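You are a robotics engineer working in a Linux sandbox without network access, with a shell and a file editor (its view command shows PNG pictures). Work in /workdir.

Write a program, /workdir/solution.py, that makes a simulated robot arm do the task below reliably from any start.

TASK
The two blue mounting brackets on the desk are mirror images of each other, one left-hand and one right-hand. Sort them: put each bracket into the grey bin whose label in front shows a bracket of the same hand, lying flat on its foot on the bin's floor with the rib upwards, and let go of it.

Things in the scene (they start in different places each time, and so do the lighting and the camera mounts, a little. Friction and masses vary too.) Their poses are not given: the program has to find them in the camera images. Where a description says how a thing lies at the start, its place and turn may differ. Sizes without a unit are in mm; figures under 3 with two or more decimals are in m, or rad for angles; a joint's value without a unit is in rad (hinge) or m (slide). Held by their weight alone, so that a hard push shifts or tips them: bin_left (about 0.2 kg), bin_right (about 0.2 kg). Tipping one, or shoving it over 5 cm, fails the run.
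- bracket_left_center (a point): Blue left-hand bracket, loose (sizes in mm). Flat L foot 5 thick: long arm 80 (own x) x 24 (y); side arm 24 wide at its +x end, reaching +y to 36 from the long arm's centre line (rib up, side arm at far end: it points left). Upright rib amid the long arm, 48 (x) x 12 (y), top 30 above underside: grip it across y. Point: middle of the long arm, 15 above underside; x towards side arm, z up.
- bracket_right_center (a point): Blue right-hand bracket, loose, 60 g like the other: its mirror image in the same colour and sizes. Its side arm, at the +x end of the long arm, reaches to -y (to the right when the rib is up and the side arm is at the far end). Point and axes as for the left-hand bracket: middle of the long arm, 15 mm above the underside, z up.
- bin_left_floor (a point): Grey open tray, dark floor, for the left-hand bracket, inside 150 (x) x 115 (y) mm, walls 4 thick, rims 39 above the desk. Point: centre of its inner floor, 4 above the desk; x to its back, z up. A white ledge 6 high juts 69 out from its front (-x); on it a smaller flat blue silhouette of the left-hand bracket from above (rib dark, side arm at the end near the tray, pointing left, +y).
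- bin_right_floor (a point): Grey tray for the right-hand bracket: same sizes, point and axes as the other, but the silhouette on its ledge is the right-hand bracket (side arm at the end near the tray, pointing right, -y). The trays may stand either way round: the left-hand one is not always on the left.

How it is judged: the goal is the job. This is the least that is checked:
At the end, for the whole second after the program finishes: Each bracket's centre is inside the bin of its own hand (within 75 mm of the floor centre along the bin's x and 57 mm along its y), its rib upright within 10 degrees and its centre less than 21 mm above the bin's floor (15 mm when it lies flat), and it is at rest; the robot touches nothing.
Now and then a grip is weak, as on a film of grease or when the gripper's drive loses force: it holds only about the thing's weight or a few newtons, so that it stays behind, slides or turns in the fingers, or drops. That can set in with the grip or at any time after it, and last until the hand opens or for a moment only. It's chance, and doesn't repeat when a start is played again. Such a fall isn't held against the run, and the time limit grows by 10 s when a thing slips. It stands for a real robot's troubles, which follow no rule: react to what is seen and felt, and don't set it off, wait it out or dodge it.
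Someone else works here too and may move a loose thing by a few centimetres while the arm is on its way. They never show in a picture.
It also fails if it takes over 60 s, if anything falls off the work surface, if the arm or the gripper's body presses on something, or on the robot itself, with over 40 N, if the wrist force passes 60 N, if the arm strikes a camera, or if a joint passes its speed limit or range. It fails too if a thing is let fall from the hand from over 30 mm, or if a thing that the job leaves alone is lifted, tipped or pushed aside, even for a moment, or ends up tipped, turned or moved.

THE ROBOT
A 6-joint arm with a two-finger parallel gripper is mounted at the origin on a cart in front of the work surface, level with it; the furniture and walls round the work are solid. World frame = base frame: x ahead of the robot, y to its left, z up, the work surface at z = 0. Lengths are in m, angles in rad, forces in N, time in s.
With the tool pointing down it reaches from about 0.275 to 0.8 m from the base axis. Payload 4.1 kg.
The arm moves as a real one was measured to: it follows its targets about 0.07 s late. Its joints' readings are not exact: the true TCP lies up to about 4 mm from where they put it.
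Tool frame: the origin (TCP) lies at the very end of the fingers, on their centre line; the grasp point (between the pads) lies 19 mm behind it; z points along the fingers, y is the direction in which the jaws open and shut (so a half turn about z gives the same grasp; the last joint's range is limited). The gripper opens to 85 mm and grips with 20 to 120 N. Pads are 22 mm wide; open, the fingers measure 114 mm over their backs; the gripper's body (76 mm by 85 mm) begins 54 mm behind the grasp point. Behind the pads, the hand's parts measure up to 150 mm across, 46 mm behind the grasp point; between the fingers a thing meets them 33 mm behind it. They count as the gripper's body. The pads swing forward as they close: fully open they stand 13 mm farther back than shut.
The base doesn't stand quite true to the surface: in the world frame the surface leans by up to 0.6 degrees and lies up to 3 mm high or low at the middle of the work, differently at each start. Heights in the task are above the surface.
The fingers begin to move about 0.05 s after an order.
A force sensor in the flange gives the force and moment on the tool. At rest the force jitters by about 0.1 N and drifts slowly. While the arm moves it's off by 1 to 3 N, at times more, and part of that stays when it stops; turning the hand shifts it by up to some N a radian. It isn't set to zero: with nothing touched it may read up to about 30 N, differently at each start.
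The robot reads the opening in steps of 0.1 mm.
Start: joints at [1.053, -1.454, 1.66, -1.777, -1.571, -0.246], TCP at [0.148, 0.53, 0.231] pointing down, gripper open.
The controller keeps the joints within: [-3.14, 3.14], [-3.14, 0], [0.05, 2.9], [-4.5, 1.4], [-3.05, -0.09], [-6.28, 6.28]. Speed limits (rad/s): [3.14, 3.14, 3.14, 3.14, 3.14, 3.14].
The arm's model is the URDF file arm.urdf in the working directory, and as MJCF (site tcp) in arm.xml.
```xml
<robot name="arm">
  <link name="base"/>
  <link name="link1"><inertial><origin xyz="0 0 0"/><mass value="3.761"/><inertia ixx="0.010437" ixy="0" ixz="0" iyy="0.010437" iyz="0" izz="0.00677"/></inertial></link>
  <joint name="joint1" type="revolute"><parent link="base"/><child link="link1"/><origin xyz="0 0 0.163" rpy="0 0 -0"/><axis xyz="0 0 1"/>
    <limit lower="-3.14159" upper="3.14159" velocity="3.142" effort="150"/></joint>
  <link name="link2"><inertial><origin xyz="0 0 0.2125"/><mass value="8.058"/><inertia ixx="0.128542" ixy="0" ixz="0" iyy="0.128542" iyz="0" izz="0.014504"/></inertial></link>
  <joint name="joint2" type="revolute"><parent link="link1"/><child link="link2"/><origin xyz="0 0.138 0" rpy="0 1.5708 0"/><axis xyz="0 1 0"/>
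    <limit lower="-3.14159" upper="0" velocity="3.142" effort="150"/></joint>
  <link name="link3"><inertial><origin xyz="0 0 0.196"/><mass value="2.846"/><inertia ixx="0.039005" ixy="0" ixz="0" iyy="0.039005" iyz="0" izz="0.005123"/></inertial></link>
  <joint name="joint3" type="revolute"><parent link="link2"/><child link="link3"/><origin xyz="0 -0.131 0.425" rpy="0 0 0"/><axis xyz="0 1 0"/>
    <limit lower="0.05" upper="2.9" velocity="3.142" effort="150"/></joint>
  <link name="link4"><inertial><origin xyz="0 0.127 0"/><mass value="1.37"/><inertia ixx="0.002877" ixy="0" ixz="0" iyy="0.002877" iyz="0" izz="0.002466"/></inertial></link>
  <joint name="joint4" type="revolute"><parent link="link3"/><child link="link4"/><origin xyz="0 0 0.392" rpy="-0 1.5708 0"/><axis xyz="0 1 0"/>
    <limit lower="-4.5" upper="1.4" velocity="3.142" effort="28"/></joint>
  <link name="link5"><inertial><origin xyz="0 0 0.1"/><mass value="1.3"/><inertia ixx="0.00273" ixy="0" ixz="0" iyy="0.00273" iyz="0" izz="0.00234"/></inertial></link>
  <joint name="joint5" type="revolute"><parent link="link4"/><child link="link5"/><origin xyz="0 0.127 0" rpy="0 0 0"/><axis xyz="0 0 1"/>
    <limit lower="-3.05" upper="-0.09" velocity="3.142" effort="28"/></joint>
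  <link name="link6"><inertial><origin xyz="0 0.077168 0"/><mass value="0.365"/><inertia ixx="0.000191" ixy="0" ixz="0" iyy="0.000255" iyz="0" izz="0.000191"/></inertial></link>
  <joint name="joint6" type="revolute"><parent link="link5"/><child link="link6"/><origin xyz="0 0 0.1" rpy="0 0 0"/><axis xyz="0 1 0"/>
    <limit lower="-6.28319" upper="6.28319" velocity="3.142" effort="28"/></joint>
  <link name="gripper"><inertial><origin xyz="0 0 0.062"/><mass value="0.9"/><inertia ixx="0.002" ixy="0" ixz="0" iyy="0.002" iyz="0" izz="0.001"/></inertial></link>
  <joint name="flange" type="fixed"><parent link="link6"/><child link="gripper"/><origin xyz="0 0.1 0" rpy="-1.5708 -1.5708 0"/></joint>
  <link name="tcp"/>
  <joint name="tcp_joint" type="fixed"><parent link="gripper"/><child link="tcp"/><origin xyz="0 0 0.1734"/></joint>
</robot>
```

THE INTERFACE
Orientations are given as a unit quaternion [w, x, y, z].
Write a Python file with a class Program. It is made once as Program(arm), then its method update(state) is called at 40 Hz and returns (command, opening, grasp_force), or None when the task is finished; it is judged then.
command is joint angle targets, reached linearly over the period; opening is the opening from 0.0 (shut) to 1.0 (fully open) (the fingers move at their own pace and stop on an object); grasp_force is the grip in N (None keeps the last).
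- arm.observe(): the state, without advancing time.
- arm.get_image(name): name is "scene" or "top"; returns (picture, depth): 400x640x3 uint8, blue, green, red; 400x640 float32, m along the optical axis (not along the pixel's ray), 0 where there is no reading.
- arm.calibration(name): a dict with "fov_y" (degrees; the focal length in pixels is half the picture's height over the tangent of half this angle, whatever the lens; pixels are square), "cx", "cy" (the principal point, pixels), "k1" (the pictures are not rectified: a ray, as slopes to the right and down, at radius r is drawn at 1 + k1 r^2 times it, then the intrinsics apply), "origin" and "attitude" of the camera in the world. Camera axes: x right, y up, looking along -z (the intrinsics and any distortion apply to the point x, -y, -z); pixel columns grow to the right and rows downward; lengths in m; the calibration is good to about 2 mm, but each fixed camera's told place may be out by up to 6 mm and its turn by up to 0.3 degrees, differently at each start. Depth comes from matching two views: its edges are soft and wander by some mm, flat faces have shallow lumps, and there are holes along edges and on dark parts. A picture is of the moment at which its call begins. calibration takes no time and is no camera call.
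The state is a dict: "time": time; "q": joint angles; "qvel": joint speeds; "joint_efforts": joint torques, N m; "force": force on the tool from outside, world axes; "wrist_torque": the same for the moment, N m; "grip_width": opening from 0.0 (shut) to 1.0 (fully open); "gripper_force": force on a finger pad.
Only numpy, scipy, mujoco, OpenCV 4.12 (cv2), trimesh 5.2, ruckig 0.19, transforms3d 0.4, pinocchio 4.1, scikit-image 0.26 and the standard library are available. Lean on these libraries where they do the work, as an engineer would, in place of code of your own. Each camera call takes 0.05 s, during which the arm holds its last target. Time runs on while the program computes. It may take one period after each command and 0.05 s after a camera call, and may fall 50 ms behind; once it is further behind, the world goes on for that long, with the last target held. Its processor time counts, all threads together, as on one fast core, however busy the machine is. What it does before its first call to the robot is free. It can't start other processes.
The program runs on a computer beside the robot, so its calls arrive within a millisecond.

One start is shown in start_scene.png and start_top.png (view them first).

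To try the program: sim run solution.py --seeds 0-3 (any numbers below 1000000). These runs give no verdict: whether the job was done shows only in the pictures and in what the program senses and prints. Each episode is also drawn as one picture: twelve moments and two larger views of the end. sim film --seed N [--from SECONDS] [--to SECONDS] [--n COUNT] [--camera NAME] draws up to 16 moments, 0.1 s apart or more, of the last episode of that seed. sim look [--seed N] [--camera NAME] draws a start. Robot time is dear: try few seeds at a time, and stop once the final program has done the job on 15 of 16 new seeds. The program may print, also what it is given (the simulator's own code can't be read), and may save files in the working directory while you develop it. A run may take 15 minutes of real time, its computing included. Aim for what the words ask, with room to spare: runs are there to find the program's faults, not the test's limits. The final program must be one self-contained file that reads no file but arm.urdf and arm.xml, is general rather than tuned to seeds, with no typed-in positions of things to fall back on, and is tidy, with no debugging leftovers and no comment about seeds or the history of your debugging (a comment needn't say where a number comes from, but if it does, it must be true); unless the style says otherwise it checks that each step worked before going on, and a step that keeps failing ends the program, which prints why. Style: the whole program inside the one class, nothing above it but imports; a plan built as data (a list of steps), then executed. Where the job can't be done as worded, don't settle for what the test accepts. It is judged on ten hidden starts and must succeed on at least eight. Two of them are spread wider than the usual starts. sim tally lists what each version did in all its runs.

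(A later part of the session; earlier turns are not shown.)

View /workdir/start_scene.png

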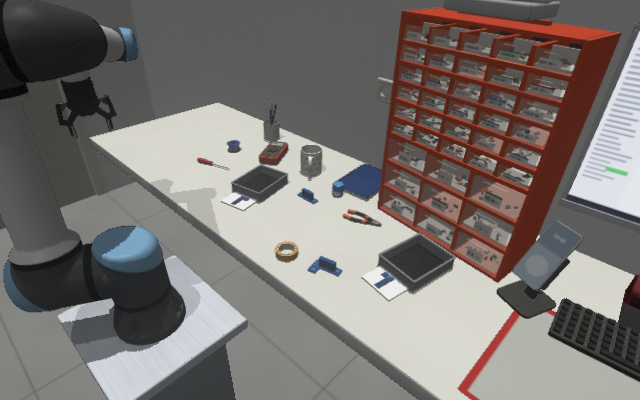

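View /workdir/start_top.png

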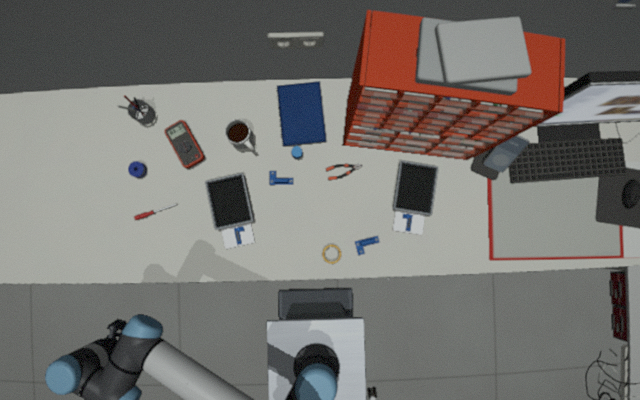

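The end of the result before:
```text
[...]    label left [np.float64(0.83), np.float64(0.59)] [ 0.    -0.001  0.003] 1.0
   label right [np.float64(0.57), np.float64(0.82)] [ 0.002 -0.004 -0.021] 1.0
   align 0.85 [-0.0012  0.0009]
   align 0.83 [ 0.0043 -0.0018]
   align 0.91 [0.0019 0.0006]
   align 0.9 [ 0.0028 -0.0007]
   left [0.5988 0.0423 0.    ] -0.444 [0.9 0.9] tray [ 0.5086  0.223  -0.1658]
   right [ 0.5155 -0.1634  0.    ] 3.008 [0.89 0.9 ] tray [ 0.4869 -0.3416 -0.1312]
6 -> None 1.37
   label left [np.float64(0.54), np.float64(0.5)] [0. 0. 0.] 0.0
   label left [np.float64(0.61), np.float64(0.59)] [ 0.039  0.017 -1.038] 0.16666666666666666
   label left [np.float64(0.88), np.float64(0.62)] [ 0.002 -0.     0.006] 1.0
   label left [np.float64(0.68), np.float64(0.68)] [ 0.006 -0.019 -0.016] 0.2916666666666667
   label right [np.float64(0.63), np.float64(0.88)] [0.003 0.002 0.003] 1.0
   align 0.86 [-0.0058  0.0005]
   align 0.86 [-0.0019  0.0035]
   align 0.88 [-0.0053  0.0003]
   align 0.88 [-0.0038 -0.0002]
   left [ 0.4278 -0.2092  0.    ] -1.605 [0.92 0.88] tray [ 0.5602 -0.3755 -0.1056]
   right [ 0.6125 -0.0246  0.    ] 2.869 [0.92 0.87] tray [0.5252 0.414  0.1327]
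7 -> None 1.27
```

```bash
cd /workdir; sim run solution.py --seeds 0-3 | grep -v -e label -e align; ls pics run
```

```text
seed 0: ran (25.17 s, 0.95 s of it while the program computed)
  peaks (forces smoothed over 0.04 s; joint_speed as a share of its limit): {'wrist_N': 27.51, 'joint_speed': 0.88}
  printed:
      [0.10] w=85.0 [0.148 0.53  0.231 1.299] left [0.483  0.0364 0.    ] 2.71 [0.92 0.92] tray [ 0.4928  0.3038 -0.1776]
      [0.10] w=85.0 [0.148 0.53  0.231 1.299] right [0.4818 0.1253 0.    ] 2.618 [0.91 0.93] tray [ 0.5234 -0.1677  0.0728]
      [1.15] w=85.0 [0.148 0.53  0.231 1.299] survey None None
      [1.15] w=85.0 [0.148 0.53  0.231 1.299] route 1 0.056480527
      [2.62] w=46.0 [0.48  0.126 0.087 2.618] peak 9.0
      [2.73] w=46.0 [0.48  0.126 0.087 2.618] hover score 0.9379963800311089 0.046
      [2.73] w=46.0 [0.48  0.126 0.087 2.618] approach right None
      [4.08] w=46.0 [0.48  0.126 0.012 2.618] peak 2.0
      [4.53] w=10.9 [0.48  0.126 0.012 2.618] grasp right None
      [5.15] w=10.9 [0.48  0.126 0.076 2.618] peak 5.4
      [5.25] w=10.9 [0.48  0.126 0.076 2.618] inhand 0.76 0.77 [-0.0001  0.0009  0.    ]
      [5.25] w=10.9 [0.48  0.126 0.076 2.618] inhand 0.57 0.6 [ 0.0032 -0.0002  0.    ]
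      [5.25] w=10.9 [0.48  0.126 0.076 2.618] lift right None
      [5.33] w=10.9 [0.48  0.126 0.076 2.618] route 1 0.07074027833342553
      [6.78] w=10.9 [ 0.523 -0.168  0.076  3.214] peak 5.6
      [6.88] w=10.9 [ 0.523 -0.168  0.076  3.214] inhand 0.71 0.74 [-0.0023 -0.0011  0.    ]
      [6.88] w=10.9 [ 0.523 -0.168  0.076  3.214] inhand 0.5 0.51 [ 0.0016 -0.0008  0.    ]
      [6.88] w=10.9 [ 0.523 -0.168  0.076  3.214] tray shift [-0.001  -0.0006 -0.0093] 0.875
      [6.95] w=10.9 [ 0.523 -0.168  0.076  3.214] carry right None
      [7.58] w=10.9 [ 0.523 -0.168  0.046  3.214] peak 2.1
      [9.20] w=10.9 [ 0.523 -0.168  0.015  3.214] contact 19.481501100798365 [-6.97150951  1.77418157 31.18244429]
      [9.20] w=10.9 [ 0.523 -0.168  0.015  3.214] set_down right None
      [9.57] w=34.0 [ 0.523 -0.168  0.015  3.214] release right None
      [10.18] w=34.0 [ 0.523 -0.168  0.087  3.214] peak 2.7
      [10.18] w=34.0 [ 0.523 -0.168  0.087  3.214] route 1 0.05874028
      [12.12] w=34.0 [0.148 0.53  0.231 1.299] peak 11.0
      [12.12] w=34.0 [0.148 0.53  0.231 1.299] withdraw right None
      [12.22] w=34.0 [0.148 0.53  0.231 1.299] left [0.483  0.0364 0.    ] 2.71 [0.91 0.92] tray [ 0.4922  0.3034 -0.185 ]
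      [12.22] w=34.0 [0.148 0.53  0.231 1.299] right [ 0.5252 -0.1657  0.004 ] -3.124 [0.78 0.92] tray [ 0.5233 -0.168   0.0716]
      [12.70] w=34.0 [0.148 0.53  0.231 1.299] survey right None
      [12.72] w=34.0 [0.148 0.53  0.231 1.299] confirm right None
      [12.72] w=34.0 [0.148 0.53  0.231 1.299] route 1 0.052258678
      [14.32] w=46.0 [0.481 0.037 0.087 2.71 ] peak 10.4
      [14.43] w=46.0 [0.481 0.037 0.087 2.71 ] hover score 0.9282517358660698 0.046
      [14.43] w=46.0 [0.481 0.037 0.087 2.71 ] approach left None
      [15.78] w=46.0 [0.481 0.037 0.012 2.71 ] peak 2.0
      [16.23] w=10.9 [0.481 0.037 0.012 2.71 ] grasp left None
      [16.85] w=10.9 [0.481 0.037 0.076 2.71 ] peak 4.4
      [16.95] w=10.9 [0.481 0.037 0.076 2.71 ] inhand 0.74 0.75 [ 0.0004 -0.0008  0.    ]
      [16.95] w=10.9 [0.481 0.037 0.076 2.71 ] inhand 0.61 0.65 [ 0.0037 -0.0028  0.    ]
      [16.95] w=10.9 [0.481 0.037 0.076 2.71 ] lift left None
      [17.02] w=10.9 [0.481 0.037 0.076 2.71 ] route 1 0.06657678586244584
      [18.38] w=10.9 [0.492 0.303 0.076 2.957] peak 3.3
      [18.48] w=10.9 [0.492 0.303 0.076 2.957] inhand 0.75 0.78 [ 0.0003 -0.0022  0.    ]
      [18.48] w=10.9 [0.492 0.303 0.076 2.957] inhand 0.57 0.67 [ 0.0046 -0.0034  0.    ]
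      [18.48] w=10.9 [0.492 0.303 0.076 2.957] tray shift [ 0.0005 -0.0037  0.0002] 0.875
      [18.55] w=10.9 [0.492 0.303 0.076 2.957] carry left None
      [19.18] w=10.9 [0.492 0.303 0.046 2.957] peak 2.3
      [20.85] w=10.9 [0.492 0.303 0.014 2.957] contact 21.181781913686034 [-6.0156876  -3.61448306 29.65477286]
      [20.85] w=10.9 [0.492 0.303 0.014 2.957] set_down left None
      [21.23] w=34.0 [0.492 0.303 0.014 2.957] release left None
      [21.82] w=34.0 [0.492 0.303 0.087 2.957] peak 3.8
      [21.82] w=34.0 [0.492 0.303 0.087 2.957] route 1 0.05851999
      [23.25] w=34.0 [0.148 0.53  0.231 1.299] peak 10.1
      [23.25] w=34.0 [0.148 0.53  0.231 1.299] withdraw left None
      [23.35] w=34.0 [0.148 0.53  0.231 1.299] left [0.4963 0.3039 0.004 ] 2.954 [0.8  0.84] tray [ 0.493   0.3036 -0.1891]
      [23.35] w=34.0 [0.148 0.53  0.231 1.299] right [ 0.525  -0.1656  0.004 ] 3.134 [0.8 0.9] tray [ 0.5231 -0.1678  0.0817]
      [23.85] w=34.0 [0.148 0.53  0.231 1.299] survey left None
      [23.88] w=34.0 [0.148 0.53  0.231 1.299] confirm left None
    Both brackets are in their trays after 23.9 s.
seed 1: ran (33.19 s, 0.82 s of it while the program computed)
  peaks (forces smoothed over 0.04 s; joint_speed as a share of its limit): {'wrist_N': 22.94, 'joint_speed': 0.87}
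  printed:
      [0.10] w=85.0 [0.148 0.53  0.231 1.299] left [ 0.5982 -0.032   0.    ] -1.179 [0.91 0.92] tray [ 0.5442 -0.2319  0.1779]
      [0.10] w=85.0 [0.148 0.53  0.231 1.299] right [ 0.4232 -0.1189  0.    ] -2.724 [0.89 0.9 ] tray [ 0.4618  0.2634 -0.0435]
      [0.97] w=85.0 [0.148 0.53  0.231 1.299] survey None None
      [0.97] w=85.0 [0.148 0.53  0.231 1.299] route 1 0.05466246
      [2.77] w=46.0 [ 0.421 -0.12   0.087  0.417] peak 4.8
      [2.87] w=46.0 [ 0.421 -0.12   0.087  0.417] hover score 0.9286711290478706 0.046
      [2.87] w=46.0 [ 0.421 -0.12   0.087  0.417] approach right None
      [4.22] w=46.0 [ 0.421 -0.12   0.012  0.417] peak 2.3
      [4.67] w=11.0 [ 0.421 -0.12   0.012  0.417] grasp right None
      [5.29] w=11.0 [ 0.421 -0.12   0.076  0.417] peak 5.3
      [5.39] w=11.0 [ 0.421 -0.12   0.076  0.417] inhand 0.34 0.55 [0.0005 0.0062 0.    ]
      [5.39] w=11.0 [ 0.421 -0.12   0.076  0.417] inhand 0.57 0.76 [-0.003   0.0039  0.    ]
      [5.39] w=11.0 [ 0.421 -0.12   0.076  0.417] lift right None
      [5.47] w=11.0 [ 0.421 -0.12   0.076  0.417] route 1 0.0695876921415329
      [7.24] w=11.0 [ 0.462  0.263  0.076 -0.044] peak 4.2
      [7.34] w=11.0 [ 0.462  0.263  0.076 -0.044] inhand 0.63 0.65 [0.0009 0.0017 0.    ]
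      [7.34] w=11.0 [ 0.462  0.263  0.076 -0.044] inhand 0.75 0.82 [-0.0032  0.0012  0.    ]
      [7.34] w=11.0 [ 0.462  0.263  0.076 -0.044] tray shift [-0.001 -0.005  0.002] 0.875
      [7.42] w=11.0 [ 0.462  0.263  0.076 -0.044] carry right None
      [8.04] w=11.0 [ 0.462  0.263  0.046 -0.044] peak 2.1
      [9.74] w=11.0 [ 0.462  0.263  0.014 -0.044] contact 19.894720215099575 [-4.19382214 -0.64652435 25.765376  ]
      [9.74] w=11.0 [ 0.462  0.263  0.014 -0.044] set_down right None
      [10.12] w=34.0 [ 0.462  0.263  0.014 -0.044] release right None
      [10.72] w=34.0 [ 0.462  0.263  0.087 -0.044] peak 2.5
      [10.72] w=34.0 [ 0.462  0.263  0.087 -0.044] route 1 0.057798892
      [11.99] w=34.0 [0.148 0.53  0.231 1.299] peak 6.1
      [11.99] w=34.0 [0.148 0.53  0.231 1.299] withdraw right None
      [12.09] w=34.0 [0.148 0.53  0.231 1.299] left [ 0.5983 -0.0324  0.    ] -1.161 [0.91 0.92] tray [ 0.5444 -0.2314  0.1827]
      [12.09] w=34.0 [0.148 0.53  0.231 1.299] right [0.4626 0.2668 0.004 ] 3.113 [0.84 0.96] tray [ 0.461  0.263 -0.043]
      [12.55] w=34.0 [0.148 0.53  0.231 1.299] survey right None
      [12.57] w=34.0 [0.148 0.53  0.231 1.299] confirm right None
      [12.57] w=34.0 [0.148 0.53  0.231 1.299] route 1 0.054162614
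      [14.40] w=46.0 [ 0.599 -0.034  0.087  1.98 ] peak 5.1
      [14.50] w=46.0 [ 0.599 -0.034  0.087  1.98 ] hover score 0.9351621866226196 0.046
      [14.50] w=46.0 [ 0.599 -0.034  0.087  1.98 ] approach left None
      [15.85] w=46.0 [ 0.599 -0.034  0.012  1.98 ] peak 2.9
      [16.30] w=11.0 [ 0.599 -0.034  0.012  1.98 ] grasp left None
      [16.88] w=0.0 [ 0.599 -0.034  0.075  1.98 ] lift left the bracket slipped out of the fingers
    16.9 s: lift (left) failed: the bracket slipped out of the fingers
      [17.32] w=34.0 [ 0.599 -0.034  0.075  1.98 ] let_go None None
      [17.65] w=34.0 [ 0.599 -0.034  0.087  1.98 ] peak 1.5
      [17.65] w=34.0 [ 0.599 -0.034  0.087  1.98 ] route 1 0.054162614
      [19.48] w=34.0 [0.148 0.53  0.231 1.299] peak 4.6
      [19.48] w=34.0 [0.148 0.53  0.231 1.299] withdraw None None
      [19.57] w=34.0 [0.148 0.53  0.231 1.299] left [ 0.5925 -0.0181  0.    ] -1.148 [0.92 0.92] tray [ 0.5446 -0.2326  0.1765]
      [19.57] w=34.0 [0.148 0.53  0.231 1.299] right [0.4624 0.2668 0.004 ] 3.119 [0.83 0.96] tray [ 0.4614  0.2633 -0.0536]
      [20.02] w=34.0 [0.148 0.53  0.231 1.299] survey None None
      [20.02] w=34.0 [0.148 0.53  0.231 1.299] route 1 0.054047916
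      [21.82] w=46.0 [ 0.593 -0.02   0.087  1.993] peak 5.2
      [21.93] w=46.0 [ 0.593 -0.02   0.087  1.993] hover score 0.9322242438793182 0.046
      [21.93] w=46.0 [ 0.593 -0.02   0.087  1.993] approach left None
      [23.27] w=46.0 [ 0.593 -0.02   0.012  1.993] peak 2.4
      [23.73] w=11.0 [ 0.593 -0.02   0.012  1.993] grasp left None
      [24.35] w=11.0 [ 0.593 -0.02   0.076  1.993] peak 4.5
      [24.45] w=11.0 [ 0.593 -0.02   0.076  1.993] inhand 0.5 0.52 [-0.0005  0.0016  0.    ]
      [24.45] w=11.0 [ 0.593 -0.02   0.076  1.993] inhand 0.67 0.68 [ 0.0001 -0.0014  0.    ]
      [24.45] w=11.0 [ 0.593 -0.02   0.076  1.993] lift left None
      [24.52] w=11.0 [ 0.593 -0.02   0.076  1.993] route 1 0.06768671375513077
      [25.85] w=11.0 [ 0.545 -0.233  0.076  3.318] peak 5.5
      [25.95] w=11.0 [ 0.545 -0.233  0.076  3.318] inhand 0.38 0.6 [-0.0038  0.0042  0.    ]
      [25.95] w=11.0 [ 0.545 -0.233  0.076  3.318] inhand 0.53 0.7 [-0.0005  0.0041  0.    ]
      [25.95] w=11.0 [ 0.545 -0.233  0.076  3.318] tray shift [-0.0017  0.001  -0.0005] 0.9166666666666666
      [26.02] w=11.0 [ 0.545 -0.233  0.076  3.318] carry left None
      [26.65] w=11.0 [ 0.545 -0.233  0.046  3.318] peak 1.9
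      [28.27] w=11.0 [ 0.545 -0.233  0.015  3.318] contact 12.945593804312784 [-3.39302943  2.00761498 24.73765292]
      [28.27] w=11.0 [ 0.545 -0.233  0.015  3.318] set_down left None
      [28.65] w=34.0 [ 0.545 -0.233  0.015  3.318] release left None
      [29.25] w=34.0 [ 0.545 -0.233  0.087  3.318] peak 2.9
      [29.25] w=34.0 [ 0.545 -0.233  0.087  3.318] route 1 0.055165783
      [31.32] w=34.0 [0.148 0.53  0.231 1.299] peak 9.0
      [31.32] w=34.0 [0.148 0.53  0.231 1.299] withdraw left None
      [31.43] w=34.0 [0.148 0.53  0.231 1.299] left [ 0.547  -0.2276  0.004 ] 0.188 [0.8  0.95] tray [ 0.5448 -0.2318  0.181 ]
      [31.43] w=34.0 [0.148 0.53  0.231 1.299] right [0.4624 0.2669 0.004 ] 3.119 [0.84 0.96] tray [ 0.4612  0.2631 -0.041 ]
      [31.87] w=34.0 [0.148 0.53  0.231 1.299] survey left None
      [31.89] w=34.0 [0.148 0.53  0.231 1.299] confirm left None
    Both brackets are in their trays after 31.9 s.
seed 2: ran (30.42 s, 1.12 s of it while the program computed)
  peaks (forces smoothed over 0.04 s; joint_speed as a share of its limit): {'wrist_N': 20.12, 'joint_speed': 0.82}; upsets: ['bracket_left was moved 19 mm at 2.3 s']
  printed:
      [0.10] w=85.0 [0.148 0.53  0.231 1.299] left [0.5815 0.0812 0.    ] -0.369 [0.87 0.9 ] tray [ 0.5247  0.371  -0.1732]
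      [0.10] w=85.0 [0.148 0.53  0.231 1.299] right [ 0.5597 -0.0881  0.    ] 3.109 [0.9  0.87] tray [ 0.5687 -0.3234 -0.1857]
      [1.14] w=85.0 [0.148 0.53  0.231 1.299] survey None None
      [1.14] w=85.0 [0.148 0.53  0.231 1.299] route 1 0.052330114
      [2.79] w=46.0 [0.583 0.08  0.087 2.772] peak 4.0
      [2.89] w=46.0 [0.583 0.08  0.087 2.772] hover score 0.541677325963974 0.046
      [2.89] w=46.0 [0.583 0.08  0.087 2.772] approach left the bracket has moved
    2.9 s: approach (left) failed: the bracket has moved
      [2.89] w=46.0 [0.583 0.08  0.087 2.772] let_go None None
      [2.97] w=46.0 [0.583 0.08  0.087 2.772] peak 0
      [2.97] w=46.0 [0.583 0.08  0.087 2.772] route 1 0.052330114
      [4.62] w=46.0 [0.148 0.53  0.231 1.299] peak 5.9
      [4.62] w=46.0 [0.148 0.53  0.231 1.299] withdraw None None
      [4.72] w=46.0 [0.148 0.53  0.231 1.299] left [0.5981 0.0723 0.    ] -0.363 [0.86 0.91] tray [ 0.5252  0.3712 -0.1822]
      [4.72] w=46.0 [0.148 0.53  0.231 1.299] right [ 0.5597 -0.0881  0.    ] 3.109 [0.9  0.87] tray [ 0.5684 -0.3233 -0.1945]
      [5.22] w=46.0 [0.148 0.53  0.231 1.299] survey None None
      [5.22] w=46.0 [0.148 0.53  0.231 1.299] route 1 0.0677076
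      [6.92] w=46.0 [0.6   0.072 0.087 2.779] peak 5.8
      [7.03] w=46.0 [0.6   0.072 0.087 2.779] hover score 0.912076510488987 0.046
      [7.03] w=46.0 [0.6   0.072 0.087 2.779] approach left None
      [8.38] w=46.0 [0.6   0.072 0.012 2.779] peak 2.4
      [8.82] w=10.9 [0.6   0.072 0.012 2.779] grasp left None
      [9.45] w=10.9 [0.6   0.072 0.076 2.779] peak 4.3
      [9.55] w=10.9 [0.6   0.072 0.076 2.779] inhand 0.49 0.56 [-0.0012  0.0042  0.    ]
      [9.55] w=10.9 [0.6   0.072 0.076 2.779] inhand 0.62 0.65 [0.0014 0.0028 0.    ]
      [9.55] w=10.9 [0.6   0.072 0.076 2.779] lift left None
      [9.62] w=10.9 [0.6   0.072 0.076 2.779] route 1 0.07970759597420693
      [9.85] w=10.9 [0.6   0.072 0.08  2.779] peak 1.0
      [11.35] w=10.9 [0.525 0.371 0.08  2.959] peak 3.1
      [11.57] w=10.9 [0.525 0.371 0.076 2.959] peak 1.4
      [11.68] w=10.9 [0.525 0.371 0.076 2.959] inhand 0.62 0.66 [-0.0022  0.0016  0.    ]
      [11.68] w=10.9 [0.525 0.371 0.076 2.959] inhand 0.76 0.76 [0.0007 0.0004 0.    ]
      [11.68] w=10.9 [0.525 0.371 0.076 2.959] tray shift [ 0.0015 -0.0036 -0.0064] 0.9166666666666666
      [11.75] w=10.9 [0.525 0.371 0.076 2.959] carry left None
      [12.38] w=10.9 [0.525 0.371 0.046 2.959] peak 2.4
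      [14.05] w=10.9 [0.525 0.371 0.014 2.959] contact 16.986577770186113 [-5.13554338 -2.25303257 19.89400814]
      [14.05] w=10.9 [0.525 0.371 0.014 2.959] set_down left None
      [14.43] w=34.0 [0.525 0.371 0.014 2.959] release left None
      [15.03] w=34.0 [0.525 0.371 0.087 2.959] peak 2.9
      [15.03] w=34.0 [0.525 0.371 0.087 2.959] route 1 0.058597617
      [16.45] w=34.0 [0.148 0.53  0.231 1.299] peak 6.0
      [16.45] w=34.0 [0.148 0.53  0.231 1.299] withdraw left None
      [16.55] w=34.0 [0.148 0.53  0.231 1.299] left [0.5258 0.3749 0.004 ] -0.149 [0.78 0.97] tray [ 0.5249  0.371  -0.1801]
      [16.55] w=34.0 [0.148 0.53  0.231 1.299] right [ 0.56   -0.0882  0.    ] 3.107 [0.9  0.87] tray [ 0.5685 -0.3232 -0.1847]
      [17.02] w=34.0 [0.148 0.53  0.231 1.299] survey left None
      [17.05] w=34.0 [0.148 0.53  0.231 1.299] confirm left None
      [17.05] w=34.0 [0.148 0.53  0.231 1.299] route 1 0.051942766
      [18.93] w=46.0 [ 0.558 -0.088  0.087 -0.034] peak 5.1
      [19.02] w=46.0 [ 0.558 -0.088  0.087 -0.034] hover score 0.892798013985157 0.046
      [19.02] w=46.0 [ 0.558 -0.088  0.087 -0.034] approach right None
      [20.38] w=46.0 [ 0.558 -0.088  0.012 -0.034] peak 2.2
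      [20.82] w=10.9 [ 0.558 -0.088  0.012 -0.034] grasp right None
      [21.45] w=10.9 [ 0.558 -0.088  0.076 -0.034] peak 3.7
      [21.55] w=10.9 [ 0.558 -0.088  0.076 -0.034] inhand 0.44 0.53 [0.0055 0.0056 0.    ]
      [21.55] w=10.9 [ 0.558 -0.088  0.076 -0.034] inhand 0.65 0.73 [0.0009 0.0043 0.    ]
      [21.55] w=10.9 [ 0.558 -0.088  0.076 -0.034] lift right None
      [21.62] w=10.9 [ 0.558 -0.088  0.076 -0.034] route 1 0.07067310762405396
      [22.88] w=10.9 [ 0.568 -0.323  0.076 -0.185] peak 3.3
      [22.98] w=10.9 [ 0.568 -0.323  0.076 -0.185] inhand 0.45 0.54 [0.0013 0.0035 0.    ]
      [22.98] w=10.9 [ 0.568 -0.323  0.076 -0.185] inhand 0.62 0.76 [-0.0016  0.0039  0.    ]
      [22.98] w=10.9 [ 0.568 -0.323  0.076 -0.185] tray shift [-0.0016  0.0017  0.0045] 0.9166666666666666
      [23.05] w=10.9 [ 0.568 -0.323  0.076 -0.185] carry right None
      [23.68] w=10.9 [ 0.568 -0.323  0.046 -0.185] peak 1.7
      [25.27] w=10.9 [ 0.568 -0.323  0.016 -0.185] contact 21.73099324140137 [-4.8729699   3.08656057 19.00885832]
      [25.27] w=10.9 [ 0.568 -0.323  0.016 -0.185] set_down right None
      [25.65] w=34.0 [ 0.568 -0.323  0.016 -0.185] release right None
      [26.25] w=34.0 [ 0.568 -0.323  0.087 -0.185] peak 3.3
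      [26.25] w=34.0 [ 0.568 -0.323  0.087 -0.185] route 1 0.058673106
      [28.50] w=34.0 [0.148 0.53  0.231 1.299] peak 5.6
      [28.50] w=34.0 [0.148 0.53  0.231 1.299] withdraw right None
      [28.60] w=34.0 [0.148 0.53  0.231 1.299] left [0.5262 0.3743 0.004 ] -0.21 [0.78 0.95] tray [ 0.5249  0.3711 -0.1755]
      [28.60] w=34.0 [0.148 0.53  0.231 1.299] right [ 0.5718 -0.3203  0.004 ] 2.959 [0.78 0.93] tray [ 0.5681 -0.3235 -0.1869]
      [29.09] w=34.0 [0.148 0.53  0.231 1.299] survey right None
      [29.12] w=34.0 [0.148 0.53  0.231 1.299] confirm right None
    Both brackets are in their trays after 29.1 s.
seed 3: stopped at 4.23 s: the force at the wrist passed 60 N (4.23 s, 0.59 s of it while the program computed)
  peaks (forces smoothed over 0.04 s; joint_speed as a share of its limit): {'wrist_N': 62.28, 'joint_speed': 0.43}; upsets: ['bracket_left was moved 25 mm at 2.3 s']
  printed:
      [0.10] w=85.0 [0.148 0.53  0.231 1.299] left [ 0.4816 -0.0113  0.    ] -0.304 [0.93 0.89] tray [ 0.5032 -0.2039  0.0424]
      [0.10] w=85.0 [0.148 0.53  0.231 1.299] right [0.663 0.184 0.   ] -1.469 [0.92 0.88] tray [ 0.4617  0.311  -0.1359]
      [1.12] w=85.0 [0.148 0.53  0.231 1.299] survey None None
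      [1.12] w=85.0 [0.148 0.53  0.231 1.299] route 1 0.098870315
      [2.77] w=40.0 [0.663 0.182 0.099 1.672] peak 4.5
      [3.09] w=40.0 [0.663 0.182 0.087 1.672] peak 1.4
      [3.19] w=40.0 [0.663 0.182 0.087 1.672] hover score 0.9127720668911934 0.04
      [3.19] w=40.0 [0.663 0.182 0.087 1.672] approach right None
seed 0 drawn, picture: /workdir/pics/film_12_0.png
seed 1 drawn, picture: /workdir/pics/film_12_1.png
seed 2 drawn, picture: /workdir/pics/film_12_2.png
seed 3 drawn, picture: /workdir/pics/film_12_3.png
4 run
pics:
film_12_0.png
film_12_1.png
film_12_2.png
film_12_3.png
l.png
o.png
scenes.png
tops.png
ls: cannot access 'run': No such file or directory
```

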